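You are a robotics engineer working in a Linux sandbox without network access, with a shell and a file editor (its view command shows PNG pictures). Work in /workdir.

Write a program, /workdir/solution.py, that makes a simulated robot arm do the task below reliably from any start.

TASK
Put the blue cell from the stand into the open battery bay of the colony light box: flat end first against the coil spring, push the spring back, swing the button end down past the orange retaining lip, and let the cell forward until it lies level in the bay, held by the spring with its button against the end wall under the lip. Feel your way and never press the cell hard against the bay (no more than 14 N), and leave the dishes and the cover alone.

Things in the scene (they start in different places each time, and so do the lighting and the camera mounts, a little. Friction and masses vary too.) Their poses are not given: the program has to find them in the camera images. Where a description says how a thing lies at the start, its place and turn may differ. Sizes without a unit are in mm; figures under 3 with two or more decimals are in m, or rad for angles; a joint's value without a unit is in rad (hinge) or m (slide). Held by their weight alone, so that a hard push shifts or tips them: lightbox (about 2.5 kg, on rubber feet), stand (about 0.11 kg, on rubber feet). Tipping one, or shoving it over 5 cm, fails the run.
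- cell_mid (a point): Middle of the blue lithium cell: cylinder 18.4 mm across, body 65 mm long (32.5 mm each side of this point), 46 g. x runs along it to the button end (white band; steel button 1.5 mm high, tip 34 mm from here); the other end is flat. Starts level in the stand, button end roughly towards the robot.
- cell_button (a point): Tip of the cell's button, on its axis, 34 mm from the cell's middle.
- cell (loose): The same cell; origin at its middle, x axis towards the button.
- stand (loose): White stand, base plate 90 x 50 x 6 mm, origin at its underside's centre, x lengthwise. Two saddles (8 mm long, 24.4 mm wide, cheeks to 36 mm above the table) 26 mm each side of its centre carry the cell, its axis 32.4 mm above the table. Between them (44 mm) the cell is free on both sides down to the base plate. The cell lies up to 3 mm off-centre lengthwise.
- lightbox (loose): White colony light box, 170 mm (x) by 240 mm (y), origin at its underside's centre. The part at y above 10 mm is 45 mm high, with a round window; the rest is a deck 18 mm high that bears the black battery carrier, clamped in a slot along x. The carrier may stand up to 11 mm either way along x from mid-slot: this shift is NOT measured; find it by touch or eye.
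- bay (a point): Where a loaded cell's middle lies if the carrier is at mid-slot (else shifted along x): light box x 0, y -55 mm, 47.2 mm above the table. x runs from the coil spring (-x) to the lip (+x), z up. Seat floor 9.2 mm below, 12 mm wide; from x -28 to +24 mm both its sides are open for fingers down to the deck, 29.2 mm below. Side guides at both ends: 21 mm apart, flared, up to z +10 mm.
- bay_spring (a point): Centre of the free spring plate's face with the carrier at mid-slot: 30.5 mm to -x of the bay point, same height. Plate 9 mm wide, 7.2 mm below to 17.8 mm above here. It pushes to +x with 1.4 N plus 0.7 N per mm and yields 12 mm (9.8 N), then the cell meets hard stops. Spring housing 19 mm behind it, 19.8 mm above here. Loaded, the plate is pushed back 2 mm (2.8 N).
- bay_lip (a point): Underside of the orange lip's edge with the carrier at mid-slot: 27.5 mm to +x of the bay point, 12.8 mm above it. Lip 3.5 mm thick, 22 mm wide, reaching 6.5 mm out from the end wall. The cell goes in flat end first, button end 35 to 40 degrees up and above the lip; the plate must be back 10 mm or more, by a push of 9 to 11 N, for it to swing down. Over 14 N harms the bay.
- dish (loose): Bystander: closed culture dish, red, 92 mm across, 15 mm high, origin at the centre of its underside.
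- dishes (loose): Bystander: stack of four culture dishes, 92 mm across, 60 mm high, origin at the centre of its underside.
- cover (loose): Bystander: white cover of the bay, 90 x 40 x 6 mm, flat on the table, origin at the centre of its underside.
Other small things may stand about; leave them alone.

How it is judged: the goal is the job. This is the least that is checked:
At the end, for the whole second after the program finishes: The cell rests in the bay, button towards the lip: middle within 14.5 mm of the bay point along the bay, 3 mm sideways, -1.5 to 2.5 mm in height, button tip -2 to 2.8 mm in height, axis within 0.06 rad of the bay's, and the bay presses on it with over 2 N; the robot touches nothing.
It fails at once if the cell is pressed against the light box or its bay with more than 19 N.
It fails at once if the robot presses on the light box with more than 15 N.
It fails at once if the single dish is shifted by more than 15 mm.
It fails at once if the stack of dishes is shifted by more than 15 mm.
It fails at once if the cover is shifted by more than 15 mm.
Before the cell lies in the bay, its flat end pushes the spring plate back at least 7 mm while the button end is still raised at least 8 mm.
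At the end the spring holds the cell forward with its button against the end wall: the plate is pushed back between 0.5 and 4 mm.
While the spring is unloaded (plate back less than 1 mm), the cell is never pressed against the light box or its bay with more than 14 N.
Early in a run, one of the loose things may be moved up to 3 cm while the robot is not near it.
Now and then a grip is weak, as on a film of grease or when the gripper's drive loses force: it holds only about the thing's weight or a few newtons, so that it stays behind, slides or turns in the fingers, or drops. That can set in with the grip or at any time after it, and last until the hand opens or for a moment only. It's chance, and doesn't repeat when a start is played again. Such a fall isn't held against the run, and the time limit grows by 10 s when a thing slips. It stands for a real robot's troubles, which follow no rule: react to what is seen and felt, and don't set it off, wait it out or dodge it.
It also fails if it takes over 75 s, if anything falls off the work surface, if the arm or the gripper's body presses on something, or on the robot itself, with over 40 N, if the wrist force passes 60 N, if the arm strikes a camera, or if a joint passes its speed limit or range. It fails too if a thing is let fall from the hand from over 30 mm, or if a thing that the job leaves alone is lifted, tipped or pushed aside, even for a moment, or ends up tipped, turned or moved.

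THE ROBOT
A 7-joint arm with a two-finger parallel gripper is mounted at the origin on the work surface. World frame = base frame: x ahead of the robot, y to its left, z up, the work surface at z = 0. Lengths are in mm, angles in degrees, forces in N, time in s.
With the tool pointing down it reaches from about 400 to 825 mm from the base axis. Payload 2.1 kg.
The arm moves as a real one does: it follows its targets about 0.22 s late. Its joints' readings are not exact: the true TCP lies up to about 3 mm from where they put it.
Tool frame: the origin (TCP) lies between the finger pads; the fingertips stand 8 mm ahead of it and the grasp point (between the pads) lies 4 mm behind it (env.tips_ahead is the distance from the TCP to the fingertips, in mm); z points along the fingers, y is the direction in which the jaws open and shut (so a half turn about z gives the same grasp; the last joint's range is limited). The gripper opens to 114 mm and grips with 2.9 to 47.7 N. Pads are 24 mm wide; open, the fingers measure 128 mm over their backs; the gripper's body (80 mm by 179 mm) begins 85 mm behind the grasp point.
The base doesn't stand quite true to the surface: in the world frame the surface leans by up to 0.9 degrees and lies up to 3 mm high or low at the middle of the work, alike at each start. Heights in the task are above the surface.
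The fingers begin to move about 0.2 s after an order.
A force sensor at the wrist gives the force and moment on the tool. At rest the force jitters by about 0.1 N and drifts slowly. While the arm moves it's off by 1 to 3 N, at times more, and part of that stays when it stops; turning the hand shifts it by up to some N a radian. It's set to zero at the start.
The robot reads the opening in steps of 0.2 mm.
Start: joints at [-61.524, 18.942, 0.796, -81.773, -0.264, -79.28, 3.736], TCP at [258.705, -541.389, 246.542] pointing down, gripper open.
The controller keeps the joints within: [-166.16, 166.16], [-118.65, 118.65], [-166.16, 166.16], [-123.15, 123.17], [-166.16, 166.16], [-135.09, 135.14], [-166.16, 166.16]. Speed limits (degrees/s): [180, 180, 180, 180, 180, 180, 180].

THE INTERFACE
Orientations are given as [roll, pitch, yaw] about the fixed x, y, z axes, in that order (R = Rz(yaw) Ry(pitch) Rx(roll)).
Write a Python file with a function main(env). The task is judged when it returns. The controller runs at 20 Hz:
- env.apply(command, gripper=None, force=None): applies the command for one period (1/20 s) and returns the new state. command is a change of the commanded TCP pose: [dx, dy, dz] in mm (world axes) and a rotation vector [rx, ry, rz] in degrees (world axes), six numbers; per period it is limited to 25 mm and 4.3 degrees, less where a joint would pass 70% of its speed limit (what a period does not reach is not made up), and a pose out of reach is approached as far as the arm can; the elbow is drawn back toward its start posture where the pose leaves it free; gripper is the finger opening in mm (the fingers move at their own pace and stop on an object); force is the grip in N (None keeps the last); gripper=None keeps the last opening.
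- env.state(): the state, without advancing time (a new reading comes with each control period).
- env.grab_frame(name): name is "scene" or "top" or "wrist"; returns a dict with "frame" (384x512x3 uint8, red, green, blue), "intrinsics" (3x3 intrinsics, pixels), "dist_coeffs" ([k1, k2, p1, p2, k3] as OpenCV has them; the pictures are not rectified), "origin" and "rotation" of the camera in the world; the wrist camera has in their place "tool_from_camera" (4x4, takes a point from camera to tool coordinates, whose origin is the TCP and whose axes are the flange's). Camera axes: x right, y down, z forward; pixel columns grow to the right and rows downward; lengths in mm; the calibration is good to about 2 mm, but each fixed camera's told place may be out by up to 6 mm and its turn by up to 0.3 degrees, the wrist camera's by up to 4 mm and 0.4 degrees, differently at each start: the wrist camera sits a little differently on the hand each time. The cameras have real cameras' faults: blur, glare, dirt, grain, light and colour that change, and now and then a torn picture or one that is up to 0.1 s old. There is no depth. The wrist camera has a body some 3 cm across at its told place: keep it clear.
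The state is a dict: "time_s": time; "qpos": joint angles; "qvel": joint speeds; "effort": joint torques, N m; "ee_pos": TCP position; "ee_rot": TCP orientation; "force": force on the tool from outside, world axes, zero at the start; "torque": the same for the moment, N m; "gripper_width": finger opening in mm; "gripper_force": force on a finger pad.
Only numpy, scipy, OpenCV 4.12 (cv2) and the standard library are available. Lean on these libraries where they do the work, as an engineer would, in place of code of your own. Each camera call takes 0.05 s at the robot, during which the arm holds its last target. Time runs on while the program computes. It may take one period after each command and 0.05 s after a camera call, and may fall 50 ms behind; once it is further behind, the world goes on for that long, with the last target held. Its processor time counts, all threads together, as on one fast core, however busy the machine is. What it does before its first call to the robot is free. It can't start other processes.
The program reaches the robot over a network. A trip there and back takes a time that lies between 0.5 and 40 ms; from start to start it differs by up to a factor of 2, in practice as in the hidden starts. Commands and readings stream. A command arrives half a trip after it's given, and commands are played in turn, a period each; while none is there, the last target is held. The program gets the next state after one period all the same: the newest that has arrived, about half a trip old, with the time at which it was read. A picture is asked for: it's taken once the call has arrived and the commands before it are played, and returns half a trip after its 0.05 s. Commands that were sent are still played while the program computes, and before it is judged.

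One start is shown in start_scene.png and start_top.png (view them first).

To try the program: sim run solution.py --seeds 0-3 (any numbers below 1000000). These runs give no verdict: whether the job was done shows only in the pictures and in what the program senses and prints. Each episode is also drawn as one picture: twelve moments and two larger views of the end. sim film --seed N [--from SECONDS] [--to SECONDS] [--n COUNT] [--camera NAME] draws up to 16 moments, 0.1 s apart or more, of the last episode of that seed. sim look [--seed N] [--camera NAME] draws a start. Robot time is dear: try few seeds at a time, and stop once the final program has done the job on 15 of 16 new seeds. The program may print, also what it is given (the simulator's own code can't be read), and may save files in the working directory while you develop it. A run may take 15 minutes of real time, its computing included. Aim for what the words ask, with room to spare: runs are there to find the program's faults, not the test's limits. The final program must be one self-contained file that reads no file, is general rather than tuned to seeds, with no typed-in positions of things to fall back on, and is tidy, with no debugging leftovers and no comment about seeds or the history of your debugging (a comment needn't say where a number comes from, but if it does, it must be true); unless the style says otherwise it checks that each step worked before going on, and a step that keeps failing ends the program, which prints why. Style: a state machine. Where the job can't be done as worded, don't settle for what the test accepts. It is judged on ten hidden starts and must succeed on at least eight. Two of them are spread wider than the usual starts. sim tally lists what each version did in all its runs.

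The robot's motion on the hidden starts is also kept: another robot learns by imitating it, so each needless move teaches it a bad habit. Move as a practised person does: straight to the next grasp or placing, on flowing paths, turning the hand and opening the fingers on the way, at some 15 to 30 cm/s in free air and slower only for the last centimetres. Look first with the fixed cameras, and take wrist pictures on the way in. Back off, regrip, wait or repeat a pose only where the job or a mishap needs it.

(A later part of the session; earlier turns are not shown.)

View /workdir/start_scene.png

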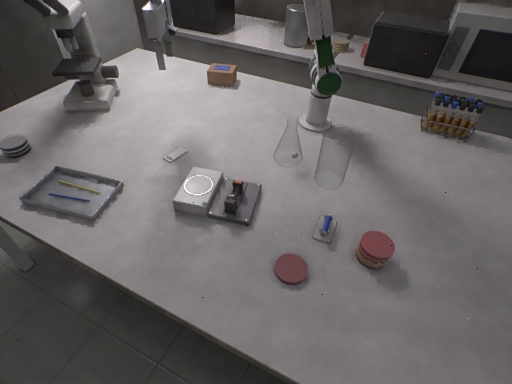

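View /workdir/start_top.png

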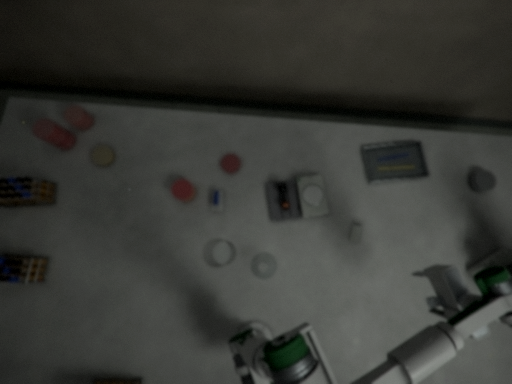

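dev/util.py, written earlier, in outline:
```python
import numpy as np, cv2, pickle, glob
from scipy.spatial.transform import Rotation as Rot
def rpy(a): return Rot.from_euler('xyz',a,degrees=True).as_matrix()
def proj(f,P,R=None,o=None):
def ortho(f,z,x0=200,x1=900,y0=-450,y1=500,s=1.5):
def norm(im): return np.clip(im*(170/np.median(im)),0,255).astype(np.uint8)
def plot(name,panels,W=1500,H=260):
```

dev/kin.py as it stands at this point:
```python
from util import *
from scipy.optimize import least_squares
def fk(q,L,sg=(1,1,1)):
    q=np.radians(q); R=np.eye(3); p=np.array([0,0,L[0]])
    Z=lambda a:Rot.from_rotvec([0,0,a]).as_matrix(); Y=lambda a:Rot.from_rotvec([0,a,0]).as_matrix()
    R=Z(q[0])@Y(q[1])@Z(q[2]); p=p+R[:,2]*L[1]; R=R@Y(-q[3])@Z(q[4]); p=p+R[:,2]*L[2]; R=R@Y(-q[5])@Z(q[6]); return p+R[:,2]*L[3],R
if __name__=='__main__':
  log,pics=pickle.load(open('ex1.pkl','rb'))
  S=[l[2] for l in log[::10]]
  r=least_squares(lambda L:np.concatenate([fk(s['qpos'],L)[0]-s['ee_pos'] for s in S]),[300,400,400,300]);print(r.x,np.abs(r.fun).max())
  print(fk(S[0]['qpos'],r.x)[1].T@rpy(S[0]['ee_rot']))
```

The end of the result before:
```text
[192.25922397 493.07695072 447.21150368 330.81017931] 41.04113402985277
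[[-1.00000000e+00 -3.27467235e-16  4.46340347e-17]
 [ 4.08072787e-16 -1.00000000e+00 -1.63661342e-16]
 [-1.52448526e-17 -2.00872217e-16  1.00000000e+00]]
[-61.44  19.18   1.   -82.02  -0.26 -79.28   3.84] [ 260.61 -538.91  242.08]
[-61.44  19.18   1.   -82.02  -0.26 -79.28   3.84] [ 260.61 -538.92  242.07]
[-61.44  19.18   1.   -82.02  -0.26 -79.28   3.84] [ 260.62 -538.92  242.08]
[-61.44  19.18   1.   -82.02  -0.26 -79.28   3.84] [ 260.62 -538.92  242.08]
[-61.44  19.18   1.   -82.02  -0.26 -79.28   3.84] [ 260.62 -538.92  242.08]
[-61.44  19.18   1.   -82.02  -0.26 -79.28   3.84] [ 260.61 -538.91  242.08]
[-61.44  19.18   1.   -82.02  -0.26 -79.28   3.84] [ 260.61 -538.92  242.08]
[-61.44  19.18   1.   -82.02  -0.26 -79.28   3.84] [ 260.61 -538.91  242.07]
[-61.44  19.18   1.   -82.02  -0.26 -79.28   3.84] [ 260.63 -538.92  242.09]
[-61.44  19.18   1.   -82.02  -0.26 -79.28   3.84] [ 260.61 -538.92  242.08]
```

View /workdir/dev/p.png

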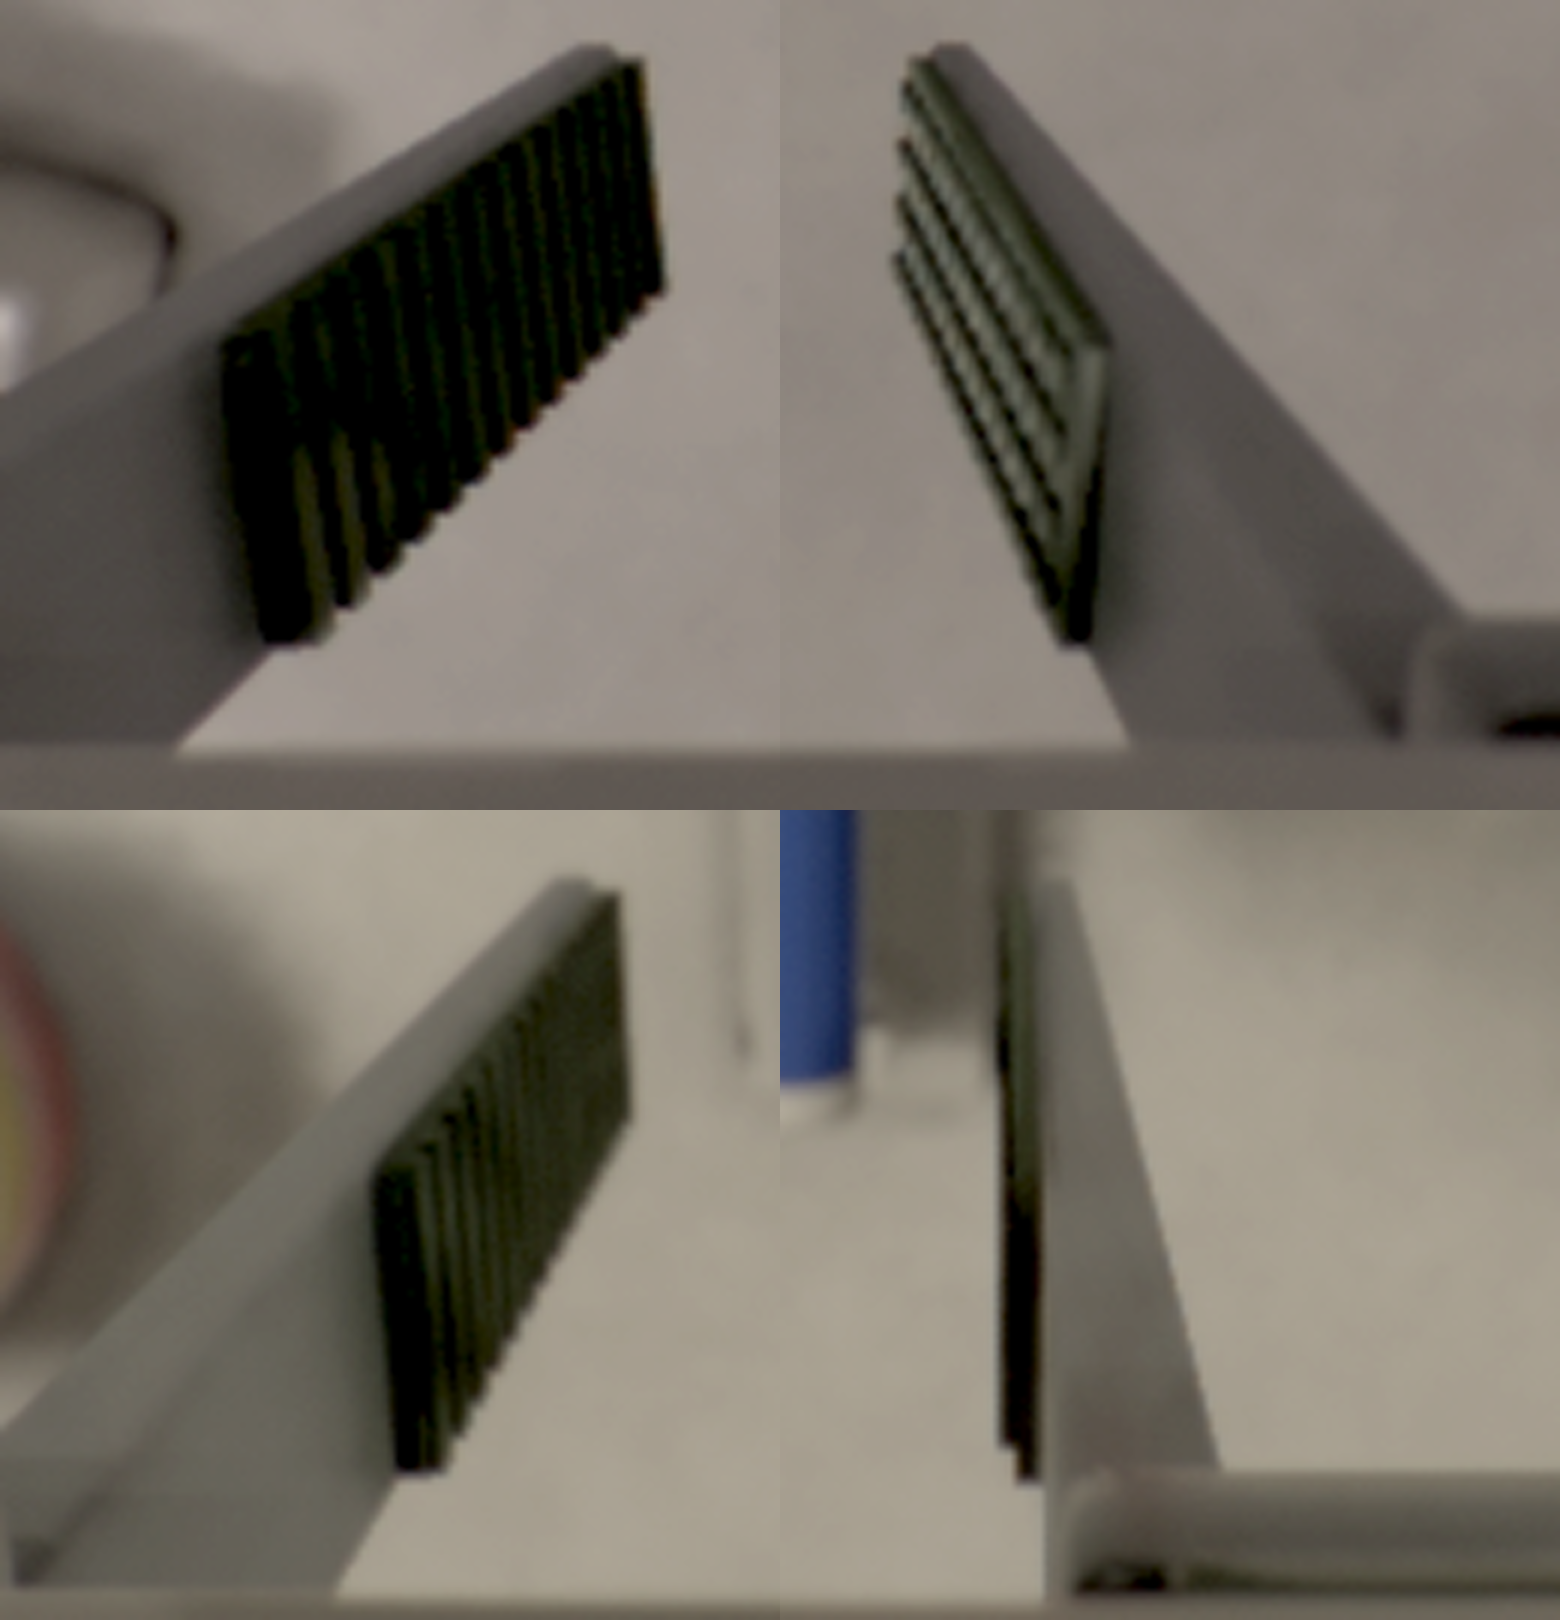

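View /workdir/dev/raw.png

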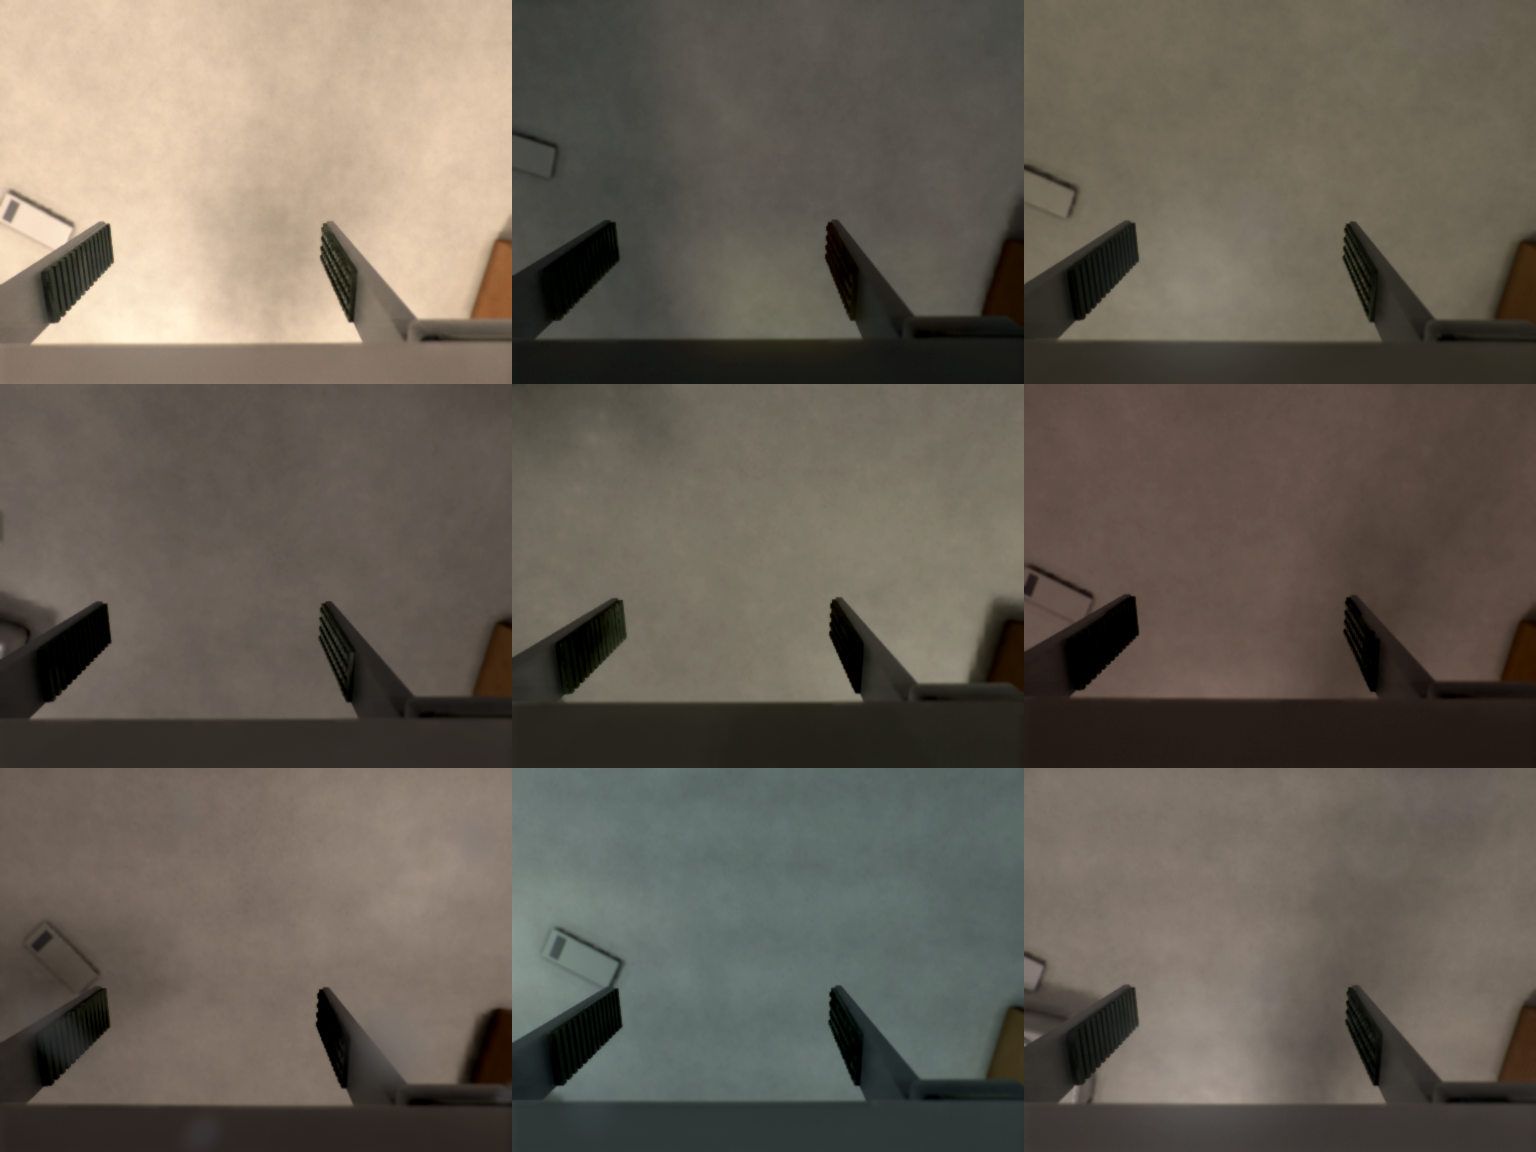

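```bash
cd /workdir/dev; cat > kin.py <<'E'
from util import *
from scipy.optimize import least_squares
def fk(q,L):
    q=np.radians(q); p=np.array([0,0,L[0]])
    Z=lambda a:Rot.from_rotvec([0,0,a]).as_matrix(); Y=lambda a:Rot.from_rotvec([0,a,0]).as_matrix()
    R=Z(q[0]); p=p+R@[L[4],L[5],0]; R=R@Y(q[1])@Z(q[2]); p=p+R@[L[6],L[7],L[1]]; R=R@Y(-q[3]); p=p+R@[L[8],0,0]; R=R@Z(q[4]); p=p+R@[L[9],L[10],L[2]]; R=R@Y(-q[5]); p=p+R@[L[11],0,L[3]]; return p,R@Z(q[6])@np.diag([-1,-1,1])
if __name__=='__main__':
  log,pics=pickle.load(open('ex1.pkl','rb'))
  S=[l[2] for l in log[::10]]
  r=least_squares(lambda L:np.concatenate([fk(s['qpos'],L)[0]-s['ee_pos'] for s in S]),[300,400,400,300]+[0]*8);print(r.x.round(2),np.abs(r.fun).max())
E
python3 kin.py; python3 -c "
from util import *
d=pickle.load(open(sorted(glob.glob('start_*.pkl'))[3],'rb'))['wrist']
T=np.array(d['tool_from_camera'])
def un(u,v,ax,val):
    n=cv2.undistortPoints(np.array([[[u,v]]],float),np.array(d['intrinsics']),np.array(d['dist_coeffs'],float)).ravel();r=T[:3,:3]@[*n,1];return (T[:3,3]+r*(val-T[ax,3])/r[ax]).round(1)
P=lambda x,y:((x+.5)/6-.5+(0 if x<780 else 170),(y+.5)/6-.5+210)
for n,p,ax,v in [('Ltip f',(642,60),1,-56.8),('Ltip r',(666,290),1,-56.8),('Lrear top',(335,630),1,-56.8),('Lfront top',(275,340),1,-56.8),('Rtip f',(903,85),1,56.8),('Rtip r',(893,260),1,56.8),('R rear top',(1055,635),1,56.8),
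 ('Lout tip',(575,48),0,12),('Lout',(0,388),0,12),('Rout tip',(968,48),0,12),('Rout',(1465,610),0,12),('L4',(268,655),0,-12),('L4',(178,748),0,-12),('R4',(1093,655),0,-12),('R4',(1130,745),0,-12),('body',(600,752),0,40),('body',(600,752),2,-89)]:
    print(n,un(*P(*p),ax,v))
"
```

```text
[213.64 475.03 451.52 332.17  -0.    66.44  -0.   -67.32  -0.     0.
 -36.06  -0.  ] 4.547473508864641e-13
Ltip f [ 12.2 -56.8   3.2]
Ltip r [ -9.7 -56.8   3.1]
Lrear top [ -9.9 -56.8 -50.5]
Lfront top [ 11.5 -56.8 -52. ]
Rtip f [ 8.6 56.8  7.4]
Rtip r [-8.7 56.8  8.2]
R rear top [ -9.2  56.8 -51.6]
Lout tip [ 12.  -64.7   7.2]
Lout [ 12.  -68.5 -59.4]
Rout tip [12.  62.5  7.6]
Rout [ 12.   67.4 -82.3]
L4 [-12.  -61.7 -50.1]
L4 [-12.  -61.4 -59.7]
R4 [-12.   60.  -49.6]
R4 [-12.   59.7 -59.1]
body [  40.     1.9 -131.6]
body [  9.  -20.2 -89. ]
```

```bash
cd /workdir; cat > dev/grab2.py <<'E'
import numpy as np, cv2, pickle, time, glob
def main(env):
    s=env.state(); d={n:env.grab_frame(n) for n in ['scene','top','wrist']}; d['state']=s; d['open']=[]
    for g in (70,20):
        for i in range(14): s=env.apply(np.zeros(6),g)
        d['open'].append((env.grab_frame('wrist'),s['gripper_width']))
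    print(s['ee_pos'].round(2),s['ee_rot'].round(2),[o[1] for o in d['open']])
    k=len(glob.glob('/workdir/dev/start_*.pkl'))
    pickle.dump(d,open('/workdir/dev/start_%02d_%d.pkl'%(k,int(d['scene']['frame'].sum())%1000),'wb'))
E
sim run dev/grab2.py --seeds 10-23 | grep '\['; ls dev
```

```text
    [ 260.56 -538.89  242.07] [-179.96    0.48  -64.28] [70.14, 20.541]
    [ 260.56 -538.89  242.07] [-179.96    0.48  -64.29] [70.14, 20.374]
    [ 260.56 -538.88  242.06] [-179.96    0.48  -64.28] [70.14, 20.374]
    [ 260.57 -538.89  242.06] [-179.96    0.48  -64.28] [70.14, 20.541]
    [ 260.56 -538.89  242.06] [-179.96    0.48  -64.28] [70.14, 20.541]
    [ 260.57 -538.89  242.06] [-179.96    0.48  -64.28] [70.14, 20.541]
    [ 260.56 -538.89  242.07] [-179.96    0.48  -64.28] [70.14, 20.541]
    [ 260.57 -538.89  242.07] [-179.96    0.48  -64.28] [70.14, 20.541]
    [ 260.56 -538.89  242.06] [-179.96    0.48  -64.28] [70.14, 20.541]
    [ 260.56 -538.89  242.07] [-179.96    0.48  -64.28] [70.14, 20.541]
    [ 260.56 -538.89  242.06] [-179.96    0.48  -64.28] [70.14, 20.541]
    [ 260.56 -538.9   242.07] [-179.96    0.48  -64.28] [70.14, 20.541]
    [ 260.55 -538.89  242.06] [-179.96    0.48  -64.28] [70.14, 20.541]
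    [ 260.56 -538.89  242.07] [-179.96    0.48  -64.28] [70.14, 20.541]
ex1.pkl
explore.py
grab.py
grab2.py
kin.py
o_scene.png
o_top.png
p.png
raw.png
start_00_962.pkl
start_01_622.pkl
start_02_828.pkl
start_03_278.pkl
start_04_740.pkl
start_05_114.pkl
start_06_31.pkl
start_07_502.pkl
start_08_839.pkl
start_09_562.pkl
start_10_862.pkl
start_11_835.pkl
start_12_439.pkl
start_13_420.pkl
start_14_162.pkl
start_15_118.pkl
start_16_345.pkl
start_17_21.pkl
start_18_839.pkl
start_19_451.pkl
start_20_408.pkl
start_21_858.pkl
start_22_802.pkl
start_23_735.pkl
util.py
```

```bash
cd /workdir/dev; cat > edge.py <<'E'
from util import *
from scipy.optimize import least_squares
def project(f,Q):
    K=np.array(f['intrinsics']);k1,k2,p1,p2,k3=f['dist_coeffs']
    x=Q[...,0]/Q[...,2];y=Q[...,1]/Q[...,2];r=x*x+y*y;g=1+r*(k1+r*(k2+r*k3))
    return np.stack([K[0,0]*(x*g+2*p1*x*y+p2*(r+2*x*x))+K[0,2],K[1,1]*(y*g+p1*(r+2*y*y)+2*p2*x*y)+K[1,2]],-1)
def pose(v):
    T=np.eye(4);T[:3,:3]=Rot.from_rotvec(v[3:6],degrees=True).as_matrix();T[:3,3]=v[:3];return T
def tf(T,P): return P@T[:3,:3].T+T[:3,3]
inv=np.linalg.inv
def tool(s):
    T=np.eye(4);T[:3,:3]=rpy(s['ee_rot']);T[:3,3]=s['ee_pos'];return T
def search(img,uv,n,reach,ridge=None):
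    s=np.arange(-reach-2,reach+2.01,.5); t=np.c_[-n[:,1],n[:,0]]
    pr=0
    for a in (-1.5,0,1.5):
        g=(uv[:,None]+s[None,:,None]*n[:,None]+a*t[:,None]).astype(np.float32)
        pr=pr+cv2.remap(img,g[...,0],g[...,1],cv2.INTER_CUBIC,borderMode=cv2.BORDER_REPLICATE)/3
    d=pr[:,6:-2]-pr[:,2:-6]
    if ridge is not None: d[ridge]=((pr[:,8:]+pr[:,:-8])/2-pr[:,4:-4])[ridge]
    s=s[4:-4]
    k=d[:,1:-1].argmax(1)+1;i=np.arange(len(k));a,b,c=d[i,k-1],d[i,k],d[i,k+1]
    ok=(b>=a)&(b>=c)
    return s[k]+.25*np.clip((a-c)/np.minimum(a-2*b+c,-1e-9),-2,2),b*ok
def seg(a,b,n): 
    a=np.array(a,float);b=np.array(b,float);return a+(b-a)*np.linspace(0,1,n)[:,None],np.tile((b-a)/np.linalg.norm(b-a),(n,1))
def normals(f,T,P,D):
    uv=project(f,tf(T,P));t=project(f,tf(T,P+D*.1))-uv;t/=np.linalg.norm(t,axis=1)[:,None];return uv,np.c_[t[:,1],-t[:,0]]
def draw(f,uv,q=None,z=3):
    im=cv2.resize(norm(f['frame']),None,fx=z,fy=z,interpolation=cv2.INTER_CUBIC)
    for p in uv: cv2.circle(im,tuple(((p+.5)*z).astype(int)),1,(255,0,0),-1)
    if q is not None:
      for p in q: cv2.circle(im,tuple(((p+.5)*z).astype(int)),1,(0,255,0),-1)
    return im[...,::-1]
E
cat > fing.py <<'E'
from edge import *
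# outline, clockwise in the picture: bright side on the left of travel
G0=np.array([12,10,-55, 12,6,4,   # Lout a,b
  8,0,7, -8,0,7,  -9.7,0,3, -9.7,0,-46, -12,3.5,-52,-12,3.5,-58,
  -12,3.5,-58,-12,3.5,-52, -9.7,0,-46,-9.7,0,3, -8,0,7,8,0,7, 12,6,4,12,11,-75,
  12,5.5,8,12,3.5,8, 12,3.5,8,12,5.5,8, 40,-10,-131.5,40,10,-131.5],float).reshape(-1,2,3)
SG=[-1,-1,-1,-1,1,1,1,1,-1,1,0]; NN=[14,10,16,4,4,14,10,14,2,2,12]
def model(G,w):
    P=[];D=[];I=[]
    for i,(g,s,n) in enumerate(zip(G,SG,NN)):
        g=g.copy()
        if s: g[:,1]=s*(g[:,1]+w/2)
        else: g[:,1]+=[8,20]
        p,d=seg(g[0],g[1],n);P.append(p);D.append(d);I+=[i]*n
    return np.vstack(P),np.vstack(D),np.array(I)
def meas(f,w,G,v,reach):
    T=inv(np.array(f['tool_from_camera'])@pose(v));P,D,I=model(G,w);uv,n=normals(f,T,P,D)
    g=cv2.GaussianBlur(f['frame'].astype(np.float32).mean(2),(0,0),.7);g/=np.median(g)
    o,st=search(g,uv,n,reach);ok=(st>.03)&(uv[:,0]>4)
    if w<100: ok&=~np.isin(I,[10,3,4]) 
    if w<100: ok&=~((I==7)&(P[:,2]<-50))
    if w<60: ok&=~np.isin(I,[5,6])
    return uv+o[:,None]*n,n,ok
def res(f,w,G,v,m):
    q,n,ok=m;P,D,I=model(G,w);return (((project(f,tf(inv(np.array(f['tool_from_camera'])@pose(v)),P))-q)*n).sum(1))*ok
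PR=np.array([1.5,1.5,1.5,.15,.15,.15])
if __name__=='__main__':
  Ds=[pickle.load(open(p,'rb')) for p in sorted(glob.glob('start_*.pkl'))]
  obs=[[(d['wrist'],113.56)]+d.get('open',[]) for d in Ds]
  V=np.zeros((len(Ds),6));G=G0.copy()
  for it,reach in enumerate((12,8,4,3,2,2,2)):
    M=[[meas(f,w,G,v,reach) for f,w in o] for o,v in zip(obs,V)]
    def allres(x):
        g=G0+x[:66].reshape(G0.shape);v=x[66:].reshape(-1,6)
        return np.concatenate([res(f,w,g,vv,m)/.5 for o,vv,mm in zip(obs,v,M) for (f,w),m in zip(o,mm)])
    for k in range(len(Ds)):
        V[k]=least_squares(lambda v:np.r_[np.concatenate([res(f,w,G,v,m) for (f,w),m in zip(obs[k],M[k])])/.5,v/PR],V[k],loss='soft_l1').x
    if it>=2:
        x=np.r_[(G-G0).ravel(),V.ravel()]
        for _ in range(3):
            r=allres(x);W=1/np.sqrt(1+r**2);J=np.stack([(allres(x+np.eye(len(x))[i]*1e-3)-r)/1e-3 for i in range(len(x))],1)*W[:,None]
            p=1/np.r_[np.full(66,2.),np.tile(PR,len(V))]
            x-=np.linalg.solve(J.T@J+np.diag(p*p),J.T@(r*W)+p*p*x)
        G=G0+x[:66].reshape(G0.shape);V=x[66:].reshape(-1,6);print(it,np.median(np.abs(r[r!=0]))*.5)
  np.set_printoptions(suppress=True,precision=2,linewidth=150);print(G.reshape(-1,6));print(V);print(V.std(0))
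  for k in range(10,24):
    f,w=obs[k][0];v=least_squares(lambda v:np.r_[res(f,w,G,v,M[k][0])/.5,v/PR],V[k]*0,loss='soft_l1').x;print(k,v-V[k])
  pickle.dump((G,V),open('fing.pkl','wb'))
  cv2.imwrite('p.png',np.vstack([draw(f,project(f,tf(inv(np.array(f['tool_from_camera'])@pose(V[10])),model(G,w)[0])),m[0][m[2]])[600:1080] for (f,w),m in zip(obs[10],M[10])]))
E
time python3 fing.py
```

View /workdir/dev/p.png

```text
2 0.1114702990773716
3 0.09500799151501998
4 0.09172531458472655
5 0.09156538600732546
6 0.09189754904441803
[[  12.28    9.64  -55.     12.16    7.09    4.04]
 [   7.99    0.45    5.63   -8.01    0.5     5.74]
 [ -10.64    0.46    3.01  -10.69    0.57  -45.99]
 [ -11.03    3.3   -52.01  -10.93    3.16  -58.01]
 [ -12.07    2.51  -58.02  -11.86    2.41  -52.04]
 [  -8.87   -0.82  -46.     -8.63   -0.88    2.99]
 [  -8.     -0.74    4.29    8.     -0.71    4.33]
 [  11.65    6.14    4.     11.82    9.57  -75.07]
 [  12.13    5.64    7.63   11.86    3.96    7.  ]
 [  11.93    3.51    7.87   11.75    5.45    8.15]
 [  36.64   -9.76 -126.91   37.52   10.19 -128.08]]
[[-1.45 -1.09 -0.34  0.2   0.19  0.27]
 [ 2.6  -0.71 -0.66  0.11  0.1   0.15]
 [-0.08 -1.72 -2.14  0.08 -0.17 -0.12]
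 [-0.27  0.61  1.18  0.06  0.1   0.1 ]
 [-0.17  1.24 -2.64 -0.25  0.04  0.08]
 [-0.93  2.47 -0.3  -0.39 -0.1  -0.25]
 [ 1.63 -0.31 -0.21  0.09 -0.11 -0.19]
 [ 1.28  0.53  0.24  0.14 -0.04  0.14]
 [-1.44 -0.1   0.42 -0.2  -0.04  0.02]
 [-1.15  0.19  1.84  0.14  0.07  0.17]
 [-0.28 -1.74 -2.89  0.09 -0.29 -0.05]
 [-1.55 -0.15  1.05 -0.13 -0.15 -0.03]
 [-0.15  1.33  1.89  0.03  0.21 -0.01]
 [ 2.28 -1.13 -2.94 -0.03  0.16  0.16]
 [ 0.96 -1.68  0.66  0.1  -0.1  -0.07]
 [ 3.13  1.18  1.56  0.25  0.21 -0.  ]
 [-1.32 -0.95 -0.72  0.06  0.2   0.03]
 [ 0.92  1.71  2.64 -0.19 -0.12 -0.23]
 [-0.71 -2.14  1.13  0.01  0.06 -0.15]
 [ 0.56  1.08  0.98 -0.18 -0.24  0.01]
 [-0.21  0.68  0.88  0.14  0.08  0.11]
 [ 1.79 -0.74 -0.91 -0.19  0.08 -0.22]
 [-0.11 -0.87 -2.12 -0.2  -0.08  0.21]
 [-0.33 -0.18  1.65  0.32 -0.01 -0.09]]
[1.32 1.2  1.59 0.17 0.14 0.14]
10 [-0.08  0.01 -0.03  0.02  0.   -0.03]
11 [ 0.05  0.04  0.05  0.02 -0.03 -0.01]
12 [-0.04  0.03 -0.05  0.02  0.01 -0.01]
13 [-0.15 -0.   -0.03  0.02  0.03 -0.04]
14 [-0.21 -0.1   0.03 -0.02  0.05 -0.05]
15 [ 0.11  0.03  0.05  0.01 -0.03  0.02]
16 [ 0.24  0.03  0.05  0.   -0.07  0.03]
17 [-0.21 -0.02 -0.06 -0.    0.06 -0.03]
18 [ 0.12  0.06 -0.06  0.01 -0.02  0.05]
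19 [-0.36 -0.06 -0.11 -0.01  0.09 -0.06]
20 [-0.13 -0.01 -0.03 -0.    0.04 -0.02]
21 [ 0.21  0.07  0.06  0.01 -0.05  0.03]
22 [-0.13  0.01 -0.    0.01  0.01 -0.04]
23 [ 0.27  0.06  0.1   0.02 -0.08  0.03]

real	0m51.193s
user	0m56.087s
sys	0m0.169s
```

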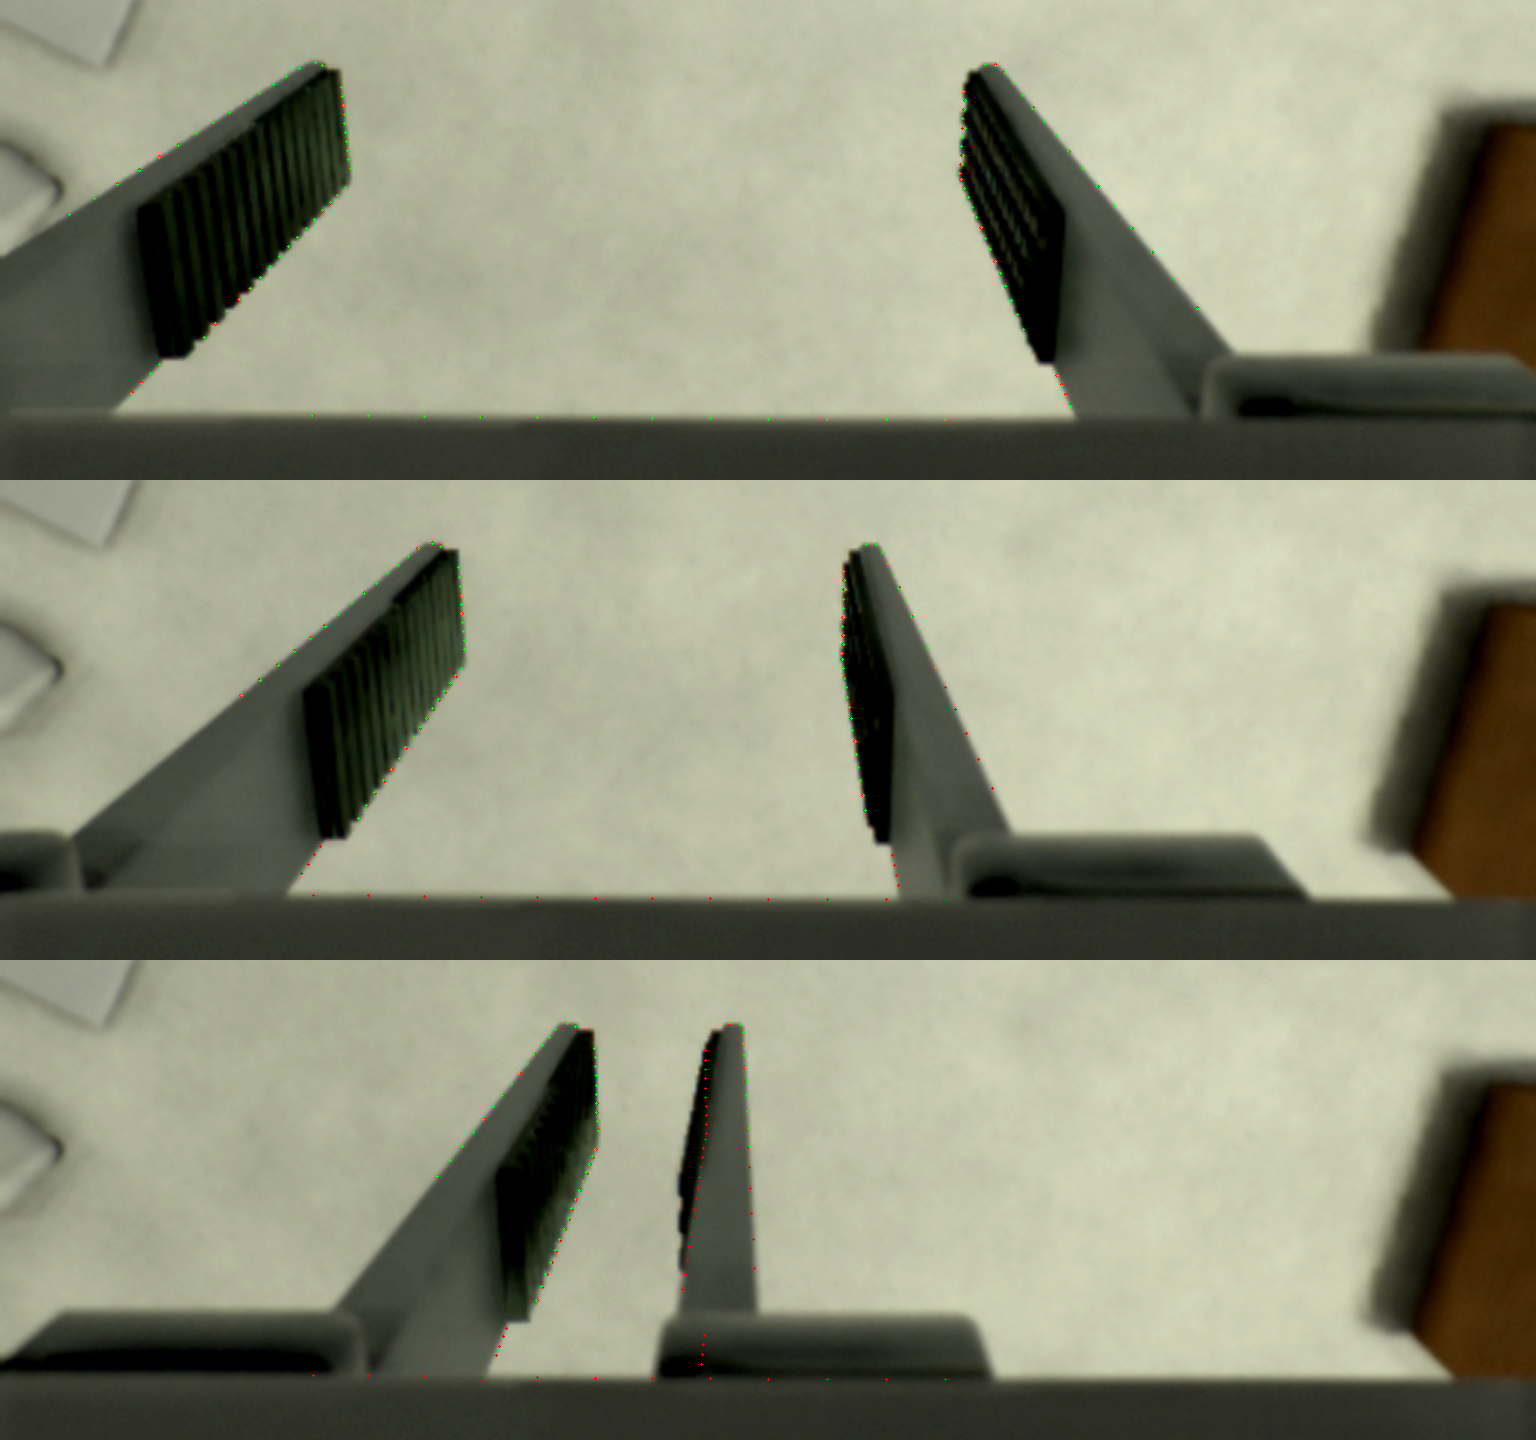

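```bash
cd /workdir/dev; cat > box0.py <<'E'
from edge import *
log,pics=pickle.load(open('ex1.pkl','rb')); G,V=pickle.load(open('fing.pkl','rb'))
TC=np.array(pics[0]['tool_from_camera'])@pose(V[2]+[.55,0,0,0,0,0])
def un(k,u,v,z):
    f=pics[k];T=tool(f['state'])@TC
    n=cv2.undistortPoints(np.array([[[u,v]]],float),np.array(f['intrinsics']),np.array(f['dist_coeffs'],float)).ravel();r=T[:3,:3]@[*n,1];return T[:3,3]+r*(z-T[2,3])/r[2]
a=un(2,115,81,18);b=un(2,133,298,18);print(a,b,np.linalg.norm(a-b))
yaw=np.degrees(np.arctan2(*(b-a)[1::-1]));B=pose([0,0,0,0,0,yaw]);B[:3,3]=(a+b)/2+B[:3,:3]@[0,120,-18];print(B[:3,3],yaw)
out=[]
for k in (2,5,4):
  row=[]
  for z in (18,45,64):
    X,Y=np.meshgrid(np.arange(-100,100,1/3),np.arange(-130,70,1/3),indexing='ij')
    uv=project(pics[k],tf(inv(tool(pics[k]['state'])@TC)@B,np.stack([X,Y,X*0+z],-1))).astype(np.float32)
    im=cv2.remap((255*(pics[k]['frame']/255)**.6).astype(np.uint8),uv[...,0],uv[...,1],cv2.INTER_CUBIC);im[::30,::6]=(255,0,0);im[::6,::30]=(255,0,0);row.append(im)
  out.append(np.hstack(row))
cv2.imwrite('p.png',np.vstack(out)[...,::-1])
E
python3 box0.py
```

View /workdir/dev/p.png

```text
[676.7514163   14.88273809  18.        ] [517.06677874  61.37382572  18.        ] 166.31477596086347
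[563.36469064 -77.0879182    0.        ] 163.76744309591828
```

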